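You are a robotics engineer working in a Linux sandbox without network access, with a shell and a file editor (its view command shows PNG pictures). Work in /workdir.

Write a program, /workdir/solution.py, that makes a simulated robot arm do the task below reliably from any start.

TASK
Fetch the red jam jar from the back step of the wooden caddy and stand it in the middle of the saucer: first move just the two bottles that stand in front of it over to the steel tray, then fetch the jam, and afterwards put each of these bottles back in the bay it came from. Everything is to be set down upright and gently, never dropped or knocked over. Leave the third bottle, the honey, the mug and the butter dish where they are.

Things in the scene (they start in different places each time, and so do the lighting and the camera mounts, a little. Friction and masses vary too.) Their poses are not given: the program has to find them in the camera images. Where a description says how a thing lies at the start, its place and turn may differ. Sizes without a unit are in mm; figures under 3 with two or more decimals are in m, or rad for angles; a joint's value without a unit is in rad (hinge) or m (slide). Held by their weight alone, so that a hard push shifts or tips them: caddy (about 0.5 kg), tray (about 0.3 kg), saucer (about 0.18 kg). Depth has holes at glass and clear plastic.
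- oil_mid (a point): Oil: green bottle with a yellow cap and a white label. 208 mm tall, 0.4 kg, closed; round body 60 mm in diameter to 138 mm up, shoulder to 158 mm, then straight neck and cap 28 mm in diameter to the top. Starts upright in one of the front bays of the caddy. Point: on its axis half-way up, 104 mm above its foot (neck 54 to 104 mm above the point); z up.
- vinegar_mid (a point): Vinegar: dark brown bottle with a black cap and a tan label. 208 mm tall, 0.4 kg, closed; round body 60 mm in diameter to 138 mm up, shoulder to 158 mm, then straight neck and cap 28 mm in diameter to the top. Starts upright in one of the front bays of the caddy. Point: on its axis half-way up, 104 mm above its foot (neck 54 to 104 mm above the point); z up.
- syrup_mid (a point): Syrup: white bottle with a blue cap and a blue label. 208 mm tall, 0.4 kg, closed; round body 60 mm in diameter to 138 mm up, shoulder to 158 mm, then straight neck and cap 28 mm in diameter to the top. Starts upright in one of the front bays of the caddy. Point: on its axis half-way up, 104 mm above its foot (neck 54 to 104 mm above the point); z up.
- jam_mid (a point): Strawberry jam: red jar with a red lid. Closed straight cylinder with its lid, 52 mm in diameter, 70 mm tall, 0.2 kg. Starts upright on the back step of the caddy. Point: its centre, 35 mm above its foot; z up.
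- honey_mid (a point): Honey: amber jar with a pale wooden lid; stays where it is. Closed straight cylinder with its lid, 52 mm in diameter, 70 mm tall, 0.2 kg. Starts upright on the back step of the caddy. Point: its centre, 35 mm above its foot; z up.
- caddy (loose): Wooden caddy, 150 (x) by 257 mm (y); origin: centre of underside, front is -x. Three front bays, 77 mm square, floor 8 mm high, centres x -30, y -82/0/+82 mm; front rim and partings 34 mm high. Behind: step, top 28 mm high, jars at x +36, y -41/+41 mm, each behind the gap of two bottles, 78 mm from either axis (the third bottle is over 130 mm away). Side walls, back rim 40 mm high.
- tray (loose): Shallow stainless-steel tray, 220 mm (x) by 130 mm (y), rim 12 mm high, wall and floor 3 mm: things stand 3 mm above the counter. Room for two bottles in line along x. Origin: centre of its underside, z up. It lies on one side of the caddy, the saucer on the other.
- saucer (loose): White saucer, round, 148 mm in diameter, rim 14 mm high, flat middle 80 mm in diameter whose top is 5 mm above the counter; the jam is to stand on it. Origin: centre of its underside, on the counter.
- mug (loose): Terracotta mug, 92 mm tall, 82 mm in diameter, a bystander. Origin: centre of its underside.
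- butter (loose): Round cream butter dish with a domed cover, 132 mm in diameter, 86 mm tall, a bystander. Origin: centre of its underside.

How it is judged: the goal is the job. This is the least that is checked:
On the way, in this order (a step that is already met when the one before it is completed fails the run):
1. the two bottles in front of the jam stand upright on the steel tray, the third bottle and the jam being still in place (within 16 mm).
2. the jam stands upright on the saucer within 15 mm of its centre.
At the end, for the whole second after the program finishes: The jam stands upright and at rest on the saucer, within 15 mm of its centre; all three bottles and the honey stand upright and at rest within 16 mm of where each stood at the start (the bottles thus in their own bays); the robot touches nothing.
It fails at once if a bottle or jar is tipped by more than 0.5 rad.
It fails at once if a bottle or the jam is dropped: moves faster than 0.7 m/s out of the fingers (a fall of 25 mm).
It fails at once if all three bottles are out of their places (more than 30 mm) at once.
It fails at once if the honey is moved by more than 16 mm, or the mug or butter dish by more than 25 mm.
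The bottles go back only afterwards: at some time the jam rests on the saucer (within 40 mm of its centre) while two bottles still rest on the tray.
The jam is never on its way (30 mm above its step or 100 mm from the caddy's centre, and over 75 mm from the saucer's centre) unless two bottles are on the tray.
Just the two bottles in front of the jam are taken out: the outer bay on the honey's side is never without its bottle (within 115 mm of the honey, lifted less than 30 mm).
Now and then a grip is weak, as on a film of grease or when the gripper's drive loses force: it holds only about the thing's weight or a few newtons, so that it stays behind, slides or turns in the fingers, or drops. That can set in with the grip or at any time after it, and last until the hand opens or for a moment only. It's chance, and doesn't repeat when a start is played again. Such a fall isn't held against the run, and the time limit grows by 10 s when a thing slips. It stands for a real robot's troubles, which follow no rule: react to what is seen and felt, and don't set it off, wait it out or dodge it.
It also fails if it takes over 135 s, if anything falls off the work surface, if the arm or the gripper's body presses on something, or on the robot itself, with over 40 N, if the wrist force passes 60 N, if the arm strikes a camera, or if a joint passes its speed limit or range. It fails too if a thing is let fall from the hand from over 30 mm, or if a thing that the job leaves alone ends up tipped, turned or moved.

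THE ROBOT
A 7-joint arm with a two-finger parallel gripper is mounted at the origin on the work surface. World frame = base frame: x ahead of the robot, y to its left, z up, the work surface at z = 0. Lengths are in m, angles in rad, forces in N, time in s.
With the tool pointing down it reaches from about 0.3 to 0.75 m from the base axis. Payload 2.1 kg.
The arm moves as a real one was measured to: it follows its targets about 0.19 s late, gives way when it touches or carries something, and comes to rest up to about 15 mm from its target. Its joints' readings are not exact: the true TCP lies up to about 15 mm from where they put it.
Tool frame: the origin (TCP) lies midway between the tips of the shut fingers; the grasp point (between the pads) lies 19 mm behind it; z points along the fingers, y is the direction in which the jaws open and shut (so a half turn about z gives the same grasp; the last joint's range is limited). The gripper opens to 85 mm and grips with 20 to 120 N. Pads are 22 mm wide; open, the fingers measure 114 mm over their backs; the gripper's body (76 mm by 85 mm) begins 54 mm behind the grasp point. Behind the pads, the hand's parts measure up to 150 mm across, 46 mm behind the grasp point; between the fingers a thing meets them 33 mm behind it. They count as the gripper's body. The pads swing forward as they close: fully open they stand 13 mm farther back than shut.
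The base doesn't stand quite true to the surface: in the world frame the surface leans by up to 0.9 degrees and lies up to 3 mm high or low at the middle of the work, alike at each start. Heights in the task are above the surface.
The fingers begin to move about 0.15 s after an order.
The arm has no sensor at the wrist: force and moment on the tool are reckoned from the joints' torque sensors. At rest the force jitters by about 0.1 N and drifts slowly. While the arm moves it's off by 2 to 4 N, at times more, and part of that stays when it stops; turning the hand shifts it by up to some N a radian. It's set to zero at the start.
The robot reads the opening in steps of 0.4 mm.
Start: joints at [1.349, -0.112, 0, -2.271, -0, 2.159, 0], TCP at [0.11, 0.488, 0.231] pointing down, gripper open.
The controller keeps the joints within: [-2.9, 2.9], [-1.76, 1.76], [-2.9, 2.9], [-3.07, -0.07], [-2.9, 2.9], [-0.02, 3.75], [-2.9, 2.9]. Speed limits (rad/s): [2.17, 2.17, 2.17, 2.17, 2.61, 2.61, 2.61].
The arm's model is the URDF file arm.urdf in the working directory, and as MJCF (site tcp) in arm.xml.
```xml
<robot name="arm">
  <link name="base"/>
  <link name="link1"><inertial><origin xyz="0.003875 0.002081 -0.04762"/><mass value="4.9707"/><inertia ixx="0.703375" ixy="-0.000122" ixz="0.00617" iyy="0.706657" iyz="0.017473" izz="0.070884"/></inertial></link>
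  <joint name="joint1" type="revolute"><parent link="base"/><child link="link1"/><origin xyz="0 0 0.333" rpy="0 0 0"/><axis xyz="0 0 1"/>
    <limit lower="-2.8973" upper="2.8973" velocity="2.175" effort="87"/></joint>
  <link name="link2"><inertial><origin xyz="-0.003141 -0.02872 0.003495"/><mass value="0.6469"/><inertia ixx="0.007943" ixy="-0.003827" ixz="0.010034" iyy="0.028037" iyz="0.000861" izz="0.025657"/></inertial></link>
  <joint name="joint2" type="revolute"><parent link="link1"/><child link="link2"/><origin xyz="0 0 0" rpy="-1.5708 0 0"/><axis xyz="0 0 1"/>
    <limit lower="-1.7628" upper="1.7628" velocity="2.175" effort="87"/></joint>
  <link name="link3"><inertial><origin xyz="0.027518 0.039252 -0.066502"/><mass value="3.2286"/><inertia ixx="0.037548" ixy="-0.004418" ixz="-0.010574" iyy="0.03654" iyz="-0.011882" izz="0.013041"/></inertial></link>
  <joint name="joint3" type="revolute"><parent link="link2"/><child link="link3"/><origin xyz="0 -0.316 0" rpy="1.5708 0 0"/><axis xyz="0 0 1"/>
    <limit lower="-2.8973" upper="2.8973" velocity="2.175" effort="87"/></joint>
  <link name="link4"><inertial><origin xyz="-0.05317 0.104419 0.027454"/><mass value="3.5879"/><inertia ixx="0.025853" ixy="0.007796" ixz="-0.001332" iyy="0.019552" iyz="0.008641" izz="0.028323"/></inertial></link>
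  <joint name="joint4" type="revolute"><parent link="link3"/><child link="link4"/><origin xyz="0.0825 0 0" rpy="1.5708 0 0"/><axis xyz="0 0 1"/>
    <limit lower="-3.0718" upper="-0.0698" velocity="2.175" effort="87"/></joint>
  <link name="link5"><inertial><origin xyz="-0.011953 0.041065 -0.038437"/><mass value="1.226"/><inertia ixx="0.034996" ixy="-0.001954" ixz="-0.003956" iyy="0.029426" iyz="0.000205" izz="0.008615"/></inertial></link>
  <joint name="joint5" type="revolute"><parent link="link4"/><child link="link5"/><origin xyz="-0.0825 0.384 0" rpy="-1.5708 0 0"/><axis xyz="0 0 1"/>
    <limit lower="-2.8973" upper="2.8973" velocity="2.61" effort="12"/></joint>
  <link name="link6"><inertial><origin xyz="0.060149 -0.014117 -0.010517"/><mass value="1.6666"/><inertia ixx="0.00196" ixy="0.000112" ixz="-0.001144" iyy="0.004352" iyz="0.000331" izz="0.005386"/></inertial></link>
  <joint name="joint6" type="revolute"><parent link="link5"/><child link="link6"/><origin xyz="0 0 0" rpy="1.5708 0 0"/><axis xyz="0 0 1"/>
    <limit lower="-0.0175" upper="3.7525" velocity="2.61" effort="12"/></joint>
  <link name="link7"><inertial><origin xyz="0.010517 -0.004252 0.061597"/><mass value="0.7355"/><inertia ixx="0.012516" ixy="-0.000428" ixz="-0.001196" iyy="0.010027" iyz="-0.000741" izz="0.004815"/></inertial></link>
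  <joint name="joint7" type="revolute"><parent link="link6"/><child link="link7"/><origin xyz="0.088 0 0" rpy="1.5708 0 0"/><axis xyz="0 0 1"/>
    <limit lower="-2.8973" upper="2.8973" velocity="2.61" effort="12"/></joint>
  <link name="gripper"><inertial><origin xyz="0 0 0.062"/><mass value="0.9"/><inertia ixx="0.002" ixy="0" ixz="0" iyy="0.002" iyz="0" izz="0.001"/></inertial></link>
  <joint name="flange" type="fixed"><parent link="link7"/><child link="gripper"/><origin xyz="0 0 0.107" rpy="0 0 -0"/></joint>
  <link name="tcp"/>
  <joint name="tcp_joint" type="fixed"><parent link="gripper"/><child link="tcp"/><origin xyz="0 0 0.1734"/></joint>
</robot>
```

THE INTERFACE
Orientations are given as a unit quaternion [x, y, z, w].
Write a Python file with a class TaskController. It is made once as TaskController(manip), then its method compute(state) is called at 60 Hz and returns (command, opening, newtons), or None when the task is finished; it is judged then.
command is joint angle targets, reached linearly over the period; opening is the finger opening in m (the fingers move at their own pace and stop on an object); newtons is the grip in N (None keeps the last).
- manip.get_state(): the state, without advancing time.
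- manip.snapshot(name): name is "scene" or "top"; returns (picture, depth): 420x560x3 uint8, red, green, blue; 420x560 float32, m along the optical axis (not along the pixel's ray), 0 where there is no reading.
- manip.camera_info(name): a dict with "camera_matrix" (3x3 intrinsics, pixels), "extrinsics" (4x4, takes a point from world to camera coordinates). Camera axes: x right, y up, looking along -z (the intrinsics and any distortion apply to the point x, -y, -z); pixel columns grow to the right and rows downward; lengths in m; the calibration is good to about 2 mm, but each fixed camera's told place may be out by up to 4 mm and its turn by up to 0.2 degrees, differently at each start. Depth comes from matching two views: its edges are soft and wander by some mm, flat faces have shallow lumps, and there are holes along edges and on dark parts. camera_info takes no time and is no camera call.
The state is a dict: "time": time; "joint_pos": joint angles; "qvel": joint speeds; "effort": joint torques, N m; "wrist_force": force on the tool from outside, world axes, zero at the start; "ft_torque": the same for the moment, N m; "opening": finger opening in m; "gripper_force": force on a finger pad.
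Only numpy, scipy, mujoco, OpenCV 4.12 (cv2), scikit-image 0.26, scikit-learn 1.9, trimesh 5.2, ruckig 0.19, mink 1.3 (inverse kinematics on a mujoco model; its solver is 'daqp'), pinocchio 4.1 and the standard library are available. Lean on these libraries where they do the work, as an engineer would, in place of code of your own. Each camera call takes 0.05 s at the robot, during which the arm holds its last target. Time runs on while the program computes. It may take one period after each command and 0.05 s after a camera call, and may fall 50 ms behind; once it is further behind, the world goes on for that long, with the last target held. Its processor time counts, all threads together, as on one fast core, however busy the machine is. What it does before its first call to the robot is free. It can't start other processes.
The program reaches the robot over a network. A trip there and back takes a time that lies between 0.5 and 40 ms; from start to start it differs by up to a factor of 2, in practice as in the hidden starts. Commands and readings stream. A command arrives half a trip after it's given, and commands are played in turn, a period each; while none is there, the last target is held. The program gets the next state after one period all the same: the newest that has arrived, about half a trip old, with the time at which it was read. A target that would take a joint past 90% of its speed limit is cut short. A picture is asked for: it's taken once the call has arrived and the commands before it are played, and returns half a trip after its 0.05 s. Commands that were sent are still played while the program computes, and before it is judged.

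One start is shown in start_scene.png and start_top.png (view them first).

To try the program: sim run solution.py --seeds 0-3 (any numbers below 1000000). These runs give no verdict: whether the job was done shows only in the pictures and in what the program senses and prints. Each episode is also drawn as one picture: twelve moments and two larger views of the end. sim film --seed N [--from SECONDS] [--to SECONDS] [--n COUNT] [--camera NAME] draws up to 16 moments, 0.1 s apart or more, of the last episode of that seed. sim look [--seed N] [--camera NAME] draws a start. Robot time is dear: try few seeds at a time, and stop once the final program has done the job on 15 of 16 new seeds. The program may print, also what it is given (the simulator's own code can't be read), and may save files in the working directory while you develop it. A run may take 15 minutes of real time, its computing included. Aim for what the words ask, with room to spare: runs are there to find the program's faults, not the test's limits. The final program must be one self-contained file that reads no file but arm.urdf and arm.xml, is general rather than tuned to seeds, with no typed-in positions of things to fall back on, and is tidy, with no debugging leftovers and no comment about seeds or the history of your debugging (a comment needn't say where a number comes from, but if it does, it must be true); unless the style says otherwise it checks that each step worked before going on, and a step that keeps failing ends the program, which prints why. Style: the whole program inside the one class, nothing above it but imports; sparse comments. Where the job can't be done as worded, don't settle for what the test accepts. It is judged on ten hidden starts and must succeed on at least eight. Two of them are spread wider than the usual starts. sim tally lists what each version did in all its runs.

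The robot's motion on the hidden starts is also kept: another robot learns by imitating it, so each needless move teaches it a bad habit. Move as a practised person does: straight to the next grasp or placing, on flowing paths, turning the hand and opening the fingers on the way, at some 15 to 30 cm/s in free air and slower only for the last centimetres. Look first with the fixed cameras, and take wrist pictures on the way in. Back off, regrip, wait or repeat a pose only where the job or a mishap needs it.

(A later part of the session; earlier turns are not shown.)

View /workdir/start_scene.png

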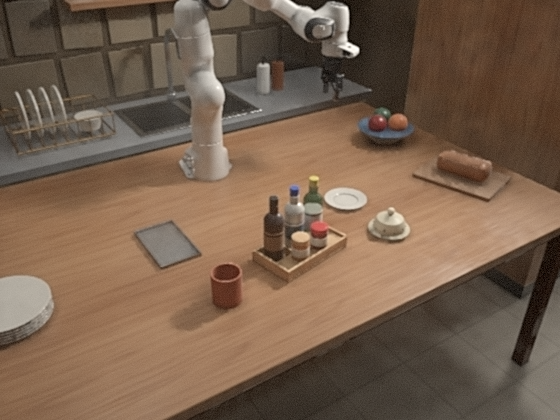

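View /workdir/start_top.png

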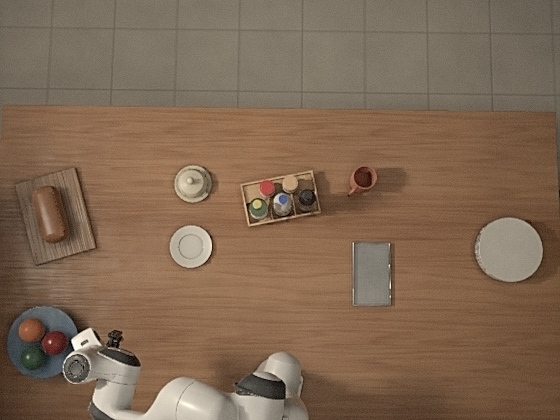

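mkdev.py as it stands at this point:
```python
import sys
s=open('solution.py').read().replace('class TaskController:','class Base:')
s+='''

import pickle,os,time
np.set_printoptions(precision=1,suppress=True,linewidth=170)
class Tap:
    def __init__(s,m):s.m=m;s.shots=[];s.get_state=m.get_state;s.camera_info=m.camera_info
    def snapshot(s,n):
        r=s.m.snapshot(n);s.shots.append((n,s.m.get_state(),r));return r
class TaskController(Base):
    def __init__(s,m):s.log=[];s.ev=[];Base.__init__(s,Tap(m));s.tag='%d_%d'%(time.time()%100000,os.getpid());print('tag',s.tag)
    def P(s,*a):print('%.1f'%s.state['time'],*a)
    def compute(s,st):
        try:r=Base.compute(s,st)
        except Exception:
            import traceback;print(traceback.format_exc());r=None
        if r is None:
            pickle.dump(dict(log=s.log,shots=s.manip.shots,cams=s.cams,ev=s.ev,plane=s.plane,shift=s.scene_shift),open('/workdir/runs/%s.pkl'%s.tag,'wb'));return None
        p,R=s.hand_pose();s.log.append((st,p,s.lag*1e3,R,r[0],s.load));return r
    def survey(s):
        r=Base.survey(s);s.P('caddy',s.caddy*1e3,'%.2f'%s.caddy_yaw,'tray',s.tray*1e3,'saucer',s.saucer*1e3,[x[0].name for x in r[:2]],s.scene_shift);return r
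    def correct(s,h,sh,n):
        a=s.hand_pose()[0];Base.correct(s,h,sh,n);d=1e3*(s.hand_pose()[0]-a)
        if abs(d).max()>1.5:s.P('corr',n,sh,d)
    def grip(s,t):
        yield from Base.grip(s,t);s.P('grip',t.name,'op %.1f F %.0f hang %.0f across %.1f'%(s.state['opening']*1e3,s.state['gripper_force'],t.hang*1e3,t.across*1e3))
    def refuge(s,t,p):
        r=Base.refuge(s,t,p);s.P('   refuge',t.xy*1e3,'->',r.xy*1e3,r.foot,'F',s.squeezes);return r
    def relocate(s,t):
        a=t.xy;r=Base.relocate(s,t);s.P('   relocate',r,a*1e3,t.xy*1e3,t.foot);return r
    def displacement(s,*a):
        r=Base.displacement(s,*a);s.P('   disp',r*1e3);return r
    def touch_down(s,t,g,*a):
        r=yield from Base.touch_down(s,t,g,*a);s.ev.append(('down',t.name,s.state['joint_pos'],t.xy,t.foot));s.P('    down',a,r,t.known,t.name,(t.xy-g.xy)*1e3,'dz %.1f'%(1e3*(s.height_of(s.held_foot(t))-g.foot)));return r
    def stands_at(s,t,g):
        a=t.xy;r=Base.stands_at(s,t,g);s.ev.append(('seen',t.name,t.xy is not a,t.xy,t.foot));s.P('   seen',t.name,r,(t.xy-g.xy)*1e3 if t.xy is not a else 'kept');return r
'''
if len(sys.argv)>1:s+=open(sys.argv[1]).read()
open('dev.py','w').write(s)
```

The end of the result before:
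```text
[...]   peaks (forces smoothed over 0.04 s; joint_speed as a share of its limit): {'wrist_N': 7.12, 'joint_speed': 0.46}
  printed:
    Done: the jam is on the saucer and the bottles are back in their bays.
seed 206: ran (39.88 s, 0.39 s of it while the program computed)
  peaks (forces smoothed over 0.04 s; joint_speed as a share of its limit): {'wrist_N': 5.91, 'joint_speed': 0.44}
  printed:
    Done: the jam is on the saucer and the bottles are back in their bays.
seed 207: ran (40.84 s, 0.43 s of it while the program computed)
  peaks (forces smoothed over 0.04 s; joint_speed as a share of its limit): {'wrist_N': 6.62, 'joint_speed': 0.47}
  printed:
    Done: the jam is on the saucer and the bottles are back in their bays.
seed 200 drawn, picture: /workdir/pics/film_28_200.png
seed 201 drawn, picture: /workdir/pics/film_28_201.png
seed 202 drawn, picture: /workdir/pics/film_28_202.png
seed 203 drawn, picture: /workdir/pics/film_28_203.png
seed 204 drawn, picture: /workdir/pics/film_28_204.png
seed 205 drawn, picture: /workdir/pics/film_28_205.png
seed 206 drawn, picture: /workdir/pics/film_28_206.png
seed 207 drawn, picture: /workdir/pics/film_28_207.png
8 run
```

```bash
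cd /workdir; cat > ends.py <<'E'
import sys,cv2,numpy as np
V=[]
for f in sys.argv[1:]:
    a=cv2.imread(f);b=np.hstack([a[800:1020,130:470],a[830:1050,720:1100]]);b=cv2.resize(b,None,fx=1.35,fy=1.35,interpolation=2);cv2.putText(b,f[-7:-4],(5,20),0,.7,(255,255,255),2);V.append(b)
cv2.imwrite('p.png',np.vstack([np.hstack(V[i:i+2]) for i in range(0,len(V),2)]))
E
python3 ends.py pics/film_28_*.png; sim film --seed 204 --from 19 --to 27 --n 16 --camera scene; sim tally
```

View /workdir/p.png

```text
picture: /workdir/pics/part_0_204.png
version 1, grab.py: 6 runs, on seeds 0-5; peak wrist force 0 N, highest fall 0 mm, largest shift of a thing to be left alone 0 mm
version 2, exp1.py: 3 runs, on seeds 0-2; peak wrist force 2 N, highest fall 0 mm, largest shift of a thing to be left alone 0 mm
version 3, dev.py: 2 runs, on seeds 0-1; peak wrist force 11 N, highest fall 0 mm, largest shift of a thing to be left alone 8 mm
version 4, dev.py: 6 runs, on seeds 2-7; peak wrist force 10 N, highest fall 1 mm, largest shift of a thing to be left alone 401 mm
version 5, dev.py: 3 runs, on seeds 103,118,121; peak wrist force 13 N, highest fall 0 mm, largest shift of a thing to be left alone 2 mm
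version 6, solution.py as it stands: 8 runs, on seeds 200-207; peak wrist force 8 N, highest fall 0 mm, largest shift of a thing to be left alone 3 mm
```

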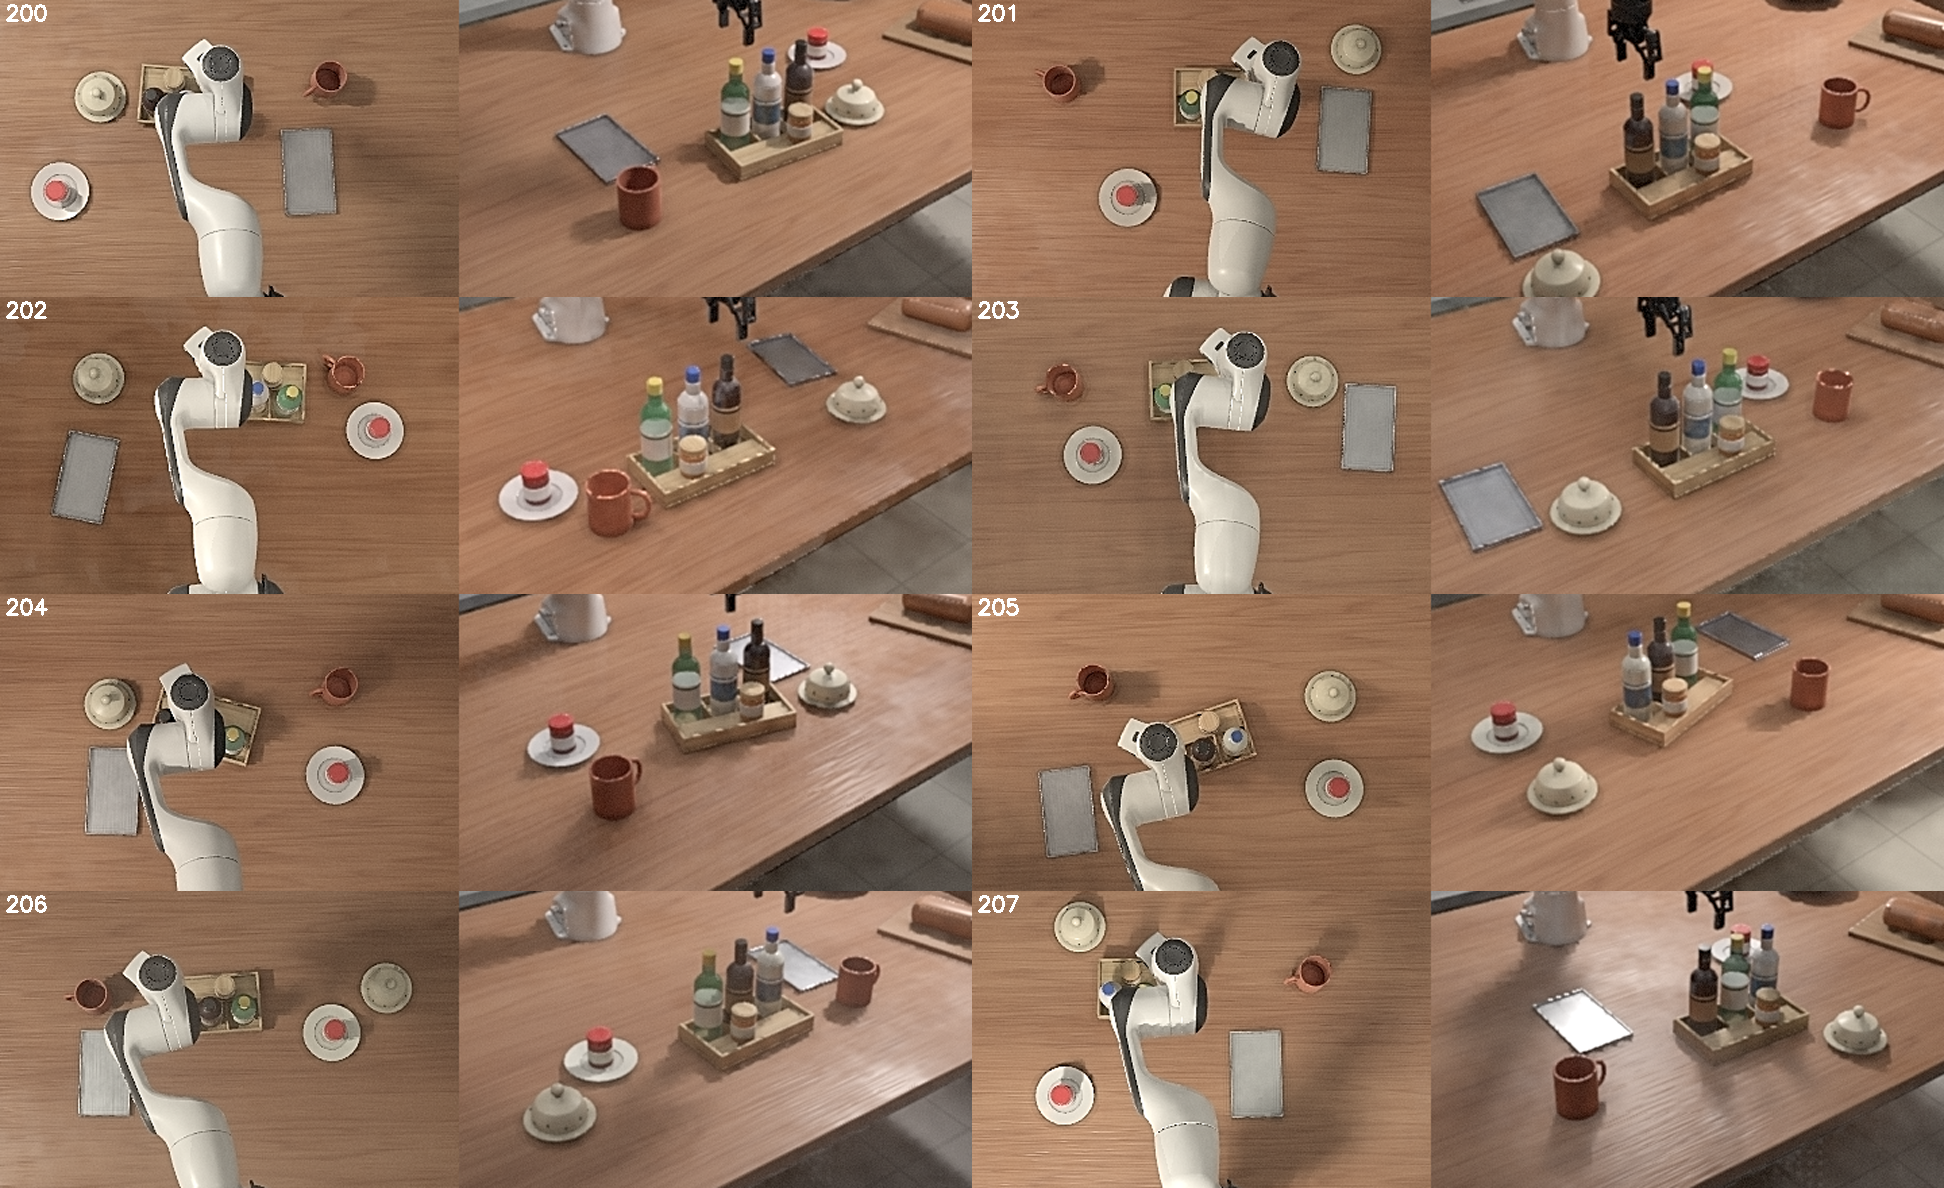

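View /workdir/pics/part_0_204.png

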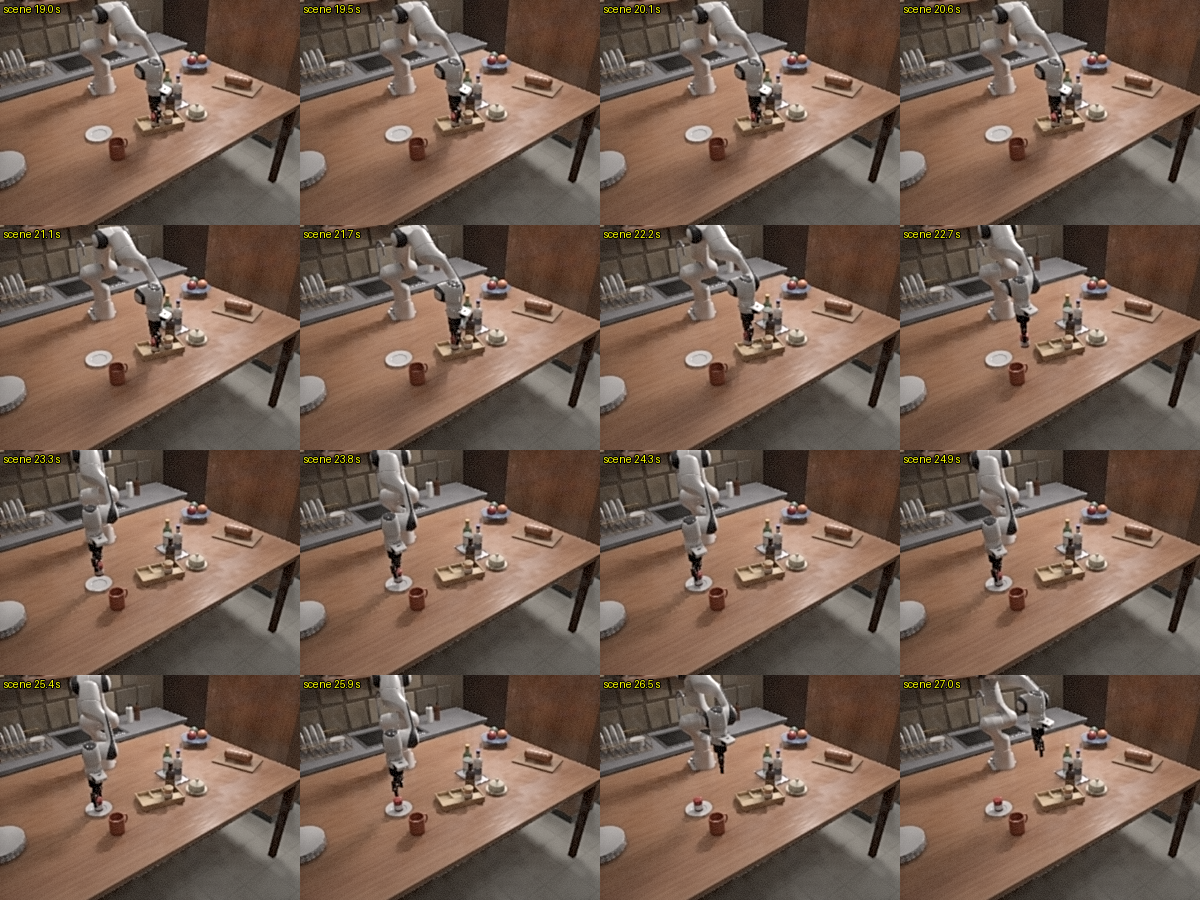

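```bash
cd /workdir; cat > inj.txt <<'E'
    done=set()
    def carry(s,t,g,watch):
        if watch and t.name not in s.done:
            s.done.add(t.name);s.opening=t.width+.0005
            for _ in range(4):yield
        return (yield from Base.carry(s,t,g,watch))
E
sed -i 's/shots=s.manip.shots,/shots=s.manip.shots[:30],/' mkdev.py; python3 mkdev.py inj.txt; sim run dev.py --seeds 204
```

```text
seed 204: ran (47.95 s, 0.63 s of it while the program computed)
  peaks (forces smoothed over 0.04 s; joint_speed as a share of its limit): {'wrist_N': 7.05, 'joint_speed': 0.33}
  printed:
    tag 24941_20105
    0.0 corr (0.4, 0.4) [ 1.9 -1.2] [ 2.4 -3.9 -1.6]
    0.0 caddy [586.3  40.2] -0.28 tray [420. 275.] saucer [ 457.2 -289.6] ['syrup', 'oil'] [0.7 0.6]
    3.5 corr (0.4, 0.4) [-0.7 -0.3] [ 0.9  1.6 -1.2]
    3.5 corr (0.5, 0.7) [-0.4 -2.1] [-0.  -0.6  5. ]
    5.4 grip syrup op 26.6 F 60 hang 167 across -0.7
    5.7    refuge [557.6  49. ] -> [557.6  49. ] 0.008 F deque([0.2616223879158497, 0.1354651339352131], maxlen=2)
    6.3    disp [-2.  0.]
    6.3     down (np.False_,) None True syrup [1.4 0.2] dz -3.6
    6.7 s: the syrup is slipping in the fingers
    7.8 grip syrup op 26.6 F 59 hang 167 across -0.9
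    8.5    disp [ 0. -2.]
    11.0     down (np.True_,) None True syrup [0.6 1.5] dz 0.6
    13.8    seen syrup True [-1.6 -0.4]
    14.6 grip oil op 26.6 F 60 hang 167 across 1.1
    14.9    refuge [534.  -30.4] -> [534.3 -30.5] 0.008 F deque([0.18610104743856937, 0.0], maxlen=2)
    15.5    disp [-2.  0.]
    15.5     down (np.False_,) None True oil [1.3 0.8] dz -3.6
    15.9 s: the oil is slipping in the fingers
    16.3    seen syrup True [-1.6 -0.4]
    17.0 grip oil op 26.6 F 60 hang 167 across 0.1
    17.7    disp [ 0. -2.]
    20.5     down (np.True_,) None True oil [0.1 2.1] dz 0.7
    23.8    seen oil True [ 0.4 -0.3]
    24.4 grip jam op 50.6 F 63 hang 32 across -0.6
    24.7    refuge [610.1  -9.8] -> [610.1  -9.7] 0.028 F deque([0.0, 0.0], maxlen=2)
    25.2    disp [0. 0.]
    25.2     down (np.False_,) None True jam [ 1. -0.] dz -5.6
    25.7 s: the jam is slipping in the fingers
    26.0    seen oil True [ 0.4 -0.3]
    26.6 grip jam op 50.6 F 63 hang 32 across -0.7
    27.2    disp [ 0. -2.]
    30.1     down (np.True_,) None True jam [ 0.  -0.6] dz -1.5
    34.0    seen jam True [ 1.  -0.6]
    34.8 grip oil op 26.6 F 60 hang 167 across -1.2
    35.5    disp [ 0. -2.]
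    38.2     down (np.True_,) None True oil [ 1.  -1.2] dz -0.6
    41.1    seen oil True [ 0.7 -1.6]
    41.8 grip syrup op 26.6 F 59 hang 167 across -1.1
    42.6    disp [ 0. -2.]
    45.0     down (np.True_,) None True syrup [ 1.  -0.5] dz -0.7
    46.5    disp [0. 0.]
    Done: the jam is on the saucer and the bottles are back in their bays.
seed 204 drawn, picture: /workdir/pics/film_29_204.png
1 run
```

```bash
cd /workdir; sim run solution.py --seeds 5000-5007 | tee o3.txt | grep -v drawn; python3 ends.py $(grep -o '/workdir/pics/.*png' o3.txt); sim tally | tail -3
```

View /workdir/p.png

```text
seed 5000: ran (44.87 s, 0.99 s of it while the program computed)
  peaks (forces smoothed over 0.04 s; joint_speed as a share of its limit): {'wrist_N': 8.18, 'joint_speed': 0.41}
  printed:
    Done: the jam is on the saucer and the bottles are back in their bays.
seed 5001: ran (47.03 s, 0.44 s of it while the program computed)
  peaks (forces smoothed over 0.04 s; joint_speed as a share of its limit): {'wrist_N': 6.67, 'joint_speed': 0.56}
  printed:
    Done: the jam is on the saucer and the bottles are back in their bays.
seed 5002: ran (37.98 s, 0.45 s of it while the program computed)
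  peaks (forces smoothed over 0.04 s; joint_speed as a share of its limit): {'wrist_N': 7.5, 'joint_speed': 0.48}
  printed:
    Done: the jam is on the saucer and the bottles are back in their bays.
seed 5003: ran (40.98 s, 0.56 s of it while the program computed)
  peaks (forces smoothed over 0.04 s; joint_speed as a share of its limit): {'wrist_N': 6.98, 'joint_speed': 0.48}
  printed:
    Done: the jam is on the saucer and the bottles are back in their bays.
seed 5004: ran (42.6 s, 0.52 s of it while the program computed)
  peaks (forces smoothed over 0.04 s; joint_speed as a share of its limit): {'wrist_N': 7.89, 'joint_speed': 0.44}
  printed:
    Done: the jam is on the saucer and the bottles are back in their bays.
seed 5005: ran (42.52 s, 0.51 s of it while the program computed)
  peaks (forces smoothed over 0.04 s; joint_speed as a share of its limit): {'wrist_N': 6.95, 'joint_speed': 0.42}
  printed:
    Done: the jam is on the saucer and the bottles are back in their bays.
seed 5006: ran (45.3 s, 0.28 s of it while the program computed)
  peaks (forces smoothed over 0.04 s; joint_speed as a share of its limit): {'wrist_N': 7.92, 'joint_speed': 0.42}
  printed:
    Done: the jam is on the saucer and the bottles are back in their bays.
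seed 5007: ran (40.67 s, 0.42 s of it while the program computed)
  peaks (forces smoothed over 0.04 s; joint_speed as a share of its limit): {'wrist_N': 6.41, 'joint_speed': 0.48}
  printed:
    Done: the jam is on the saucer and the bottles are back in their bays.
8 run
version 5, dev.py: 3 runs, on seeds 103,118,121; peak wrist force 13 N, highest fall 0 mm, largest shift of a thing to be left alone 2 mm
version 6, solution.py as it stands: 16 runs, on seeds 200-207,5000-5007; peak wrist force 8 N, highest fall 0 mm, largest shift of a thing to be left alone 3 mm
version 7, dev.py: 1 runs, on seeds 204; peak wrist force 7 N, highest fall 0 mm, largest shift of a thing to be left alone 3 mm
```

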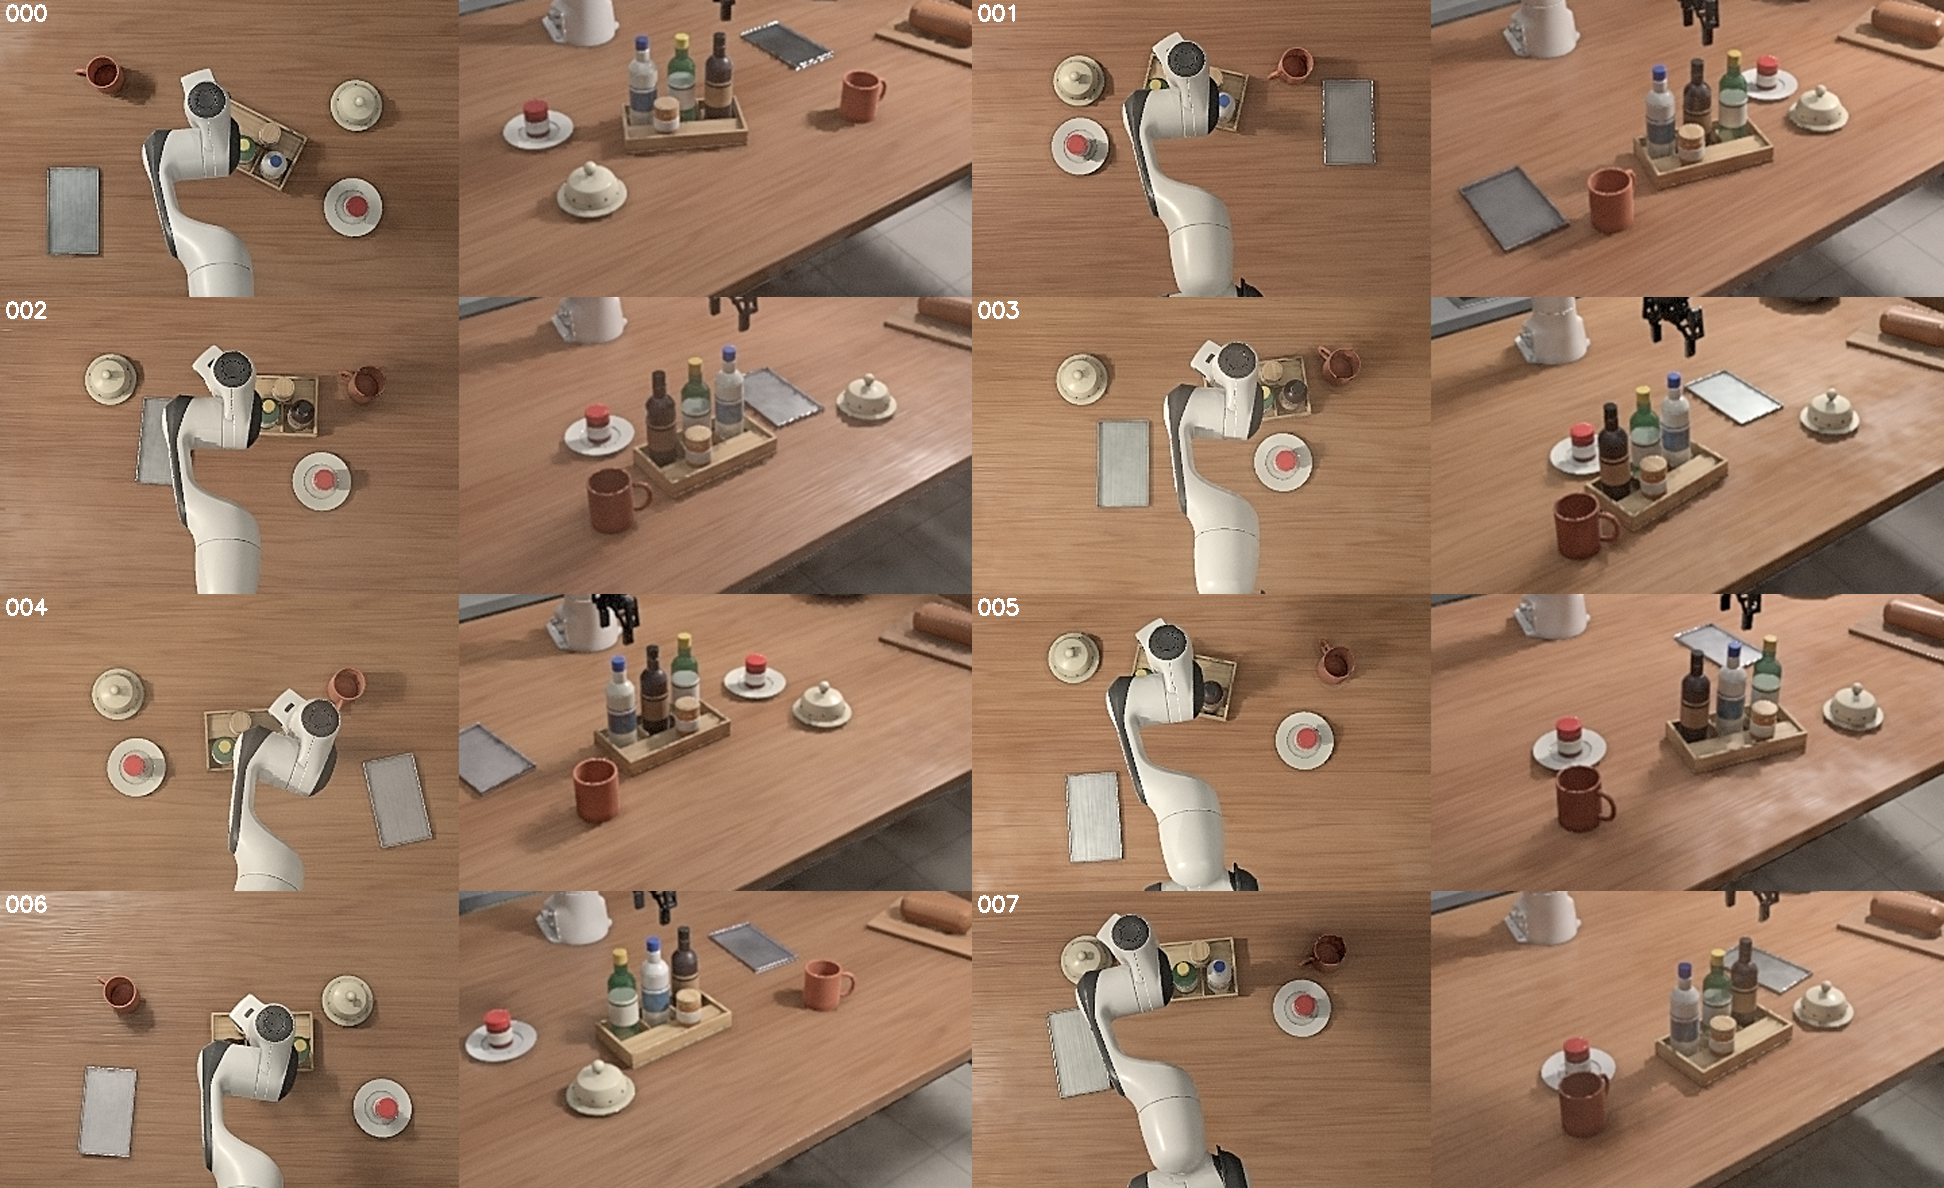

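```bash
cd /workdir; grep -n "#\|print(\|open(\|^import\|^from\|^class" solution.py; mkdir -p dev && mv a[1-6].py t[1-9].py v.py pl.py off.py tune.py cal.py show.py ends.py mkdev.py dev.py grab.py exp1.py proto.py inj.txt o[1-3].txt p*.png top[ABH].png scene[ABH].png data runs dev/; rm -rf __pycache__; ls; sim tally | grep "as it stands"
```

```text
1:from collections import deque
2:from types import SimpleNamespace
4:import cv2
5:import mujoco
6:import numpy as np
7:from scipy import ndimage
8:from scipy.spatial.transform import Rotation
11:class TaskController:
25:    # width: where gripped; hold: TCP above the foot; carry: foot above the counter; berth: room needed beside bottles.
36:    # The dark round cap on the wrist: distance behind the TCP, radius.
38:    # The open hand as mirrored prisms in the tool frame, mm: half width in x, (y, z) corners.
48:    # The arm's drives, modelled as joint springs plus a spring at the flange, with dry friction.
55:    # Calibrated offsets of the joint readings; each run refines them further.
70:        # Seven joint offsets and a shift of the frame: the estimate, and the part of it in use.
95:            print(f"Stopped: {reason}")
99:    # ---- The job ----
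118:                print(f"{self.state['time']:.1f} s: the {thing.name} {trouble}")
127:        print("Done: the jam is on the saucer and the bottles are back in their bays.")
170:        # The jaws centre the thing one way; across the pads it stays where it stood.
269:    # ---- Paths ----
417:    # ---- The arm ----
477:    # ---- Geometry ----
526:    # ---- Fitting outlines to pictures ----
591:    # ---- Finding things ----
608:        # The bottle nearer the tray goes first, to the end of the tray away from the robot.
691:        # The black cap and the wooden lid show poorly, so they follow the three crisp ones.
754:                crisp = thing.name != "vinegar"  # its dark outline is good to a few mm only
781:    # ---- Watching the hand and what it holds ----
820:        # Upward edges carry highlights, and the hand's top is hidden by the wrist.
arm.urdf
arm.xml
dev
pics
solution.py
start_scene.png
start_top.png
version 6, solution.py as it stands: 16 runs, on seeds 200-207,5000-5007; peak wrist force 8 N, highest fall 0 mm, largest shift of a thing to be left alone 3 mm
```

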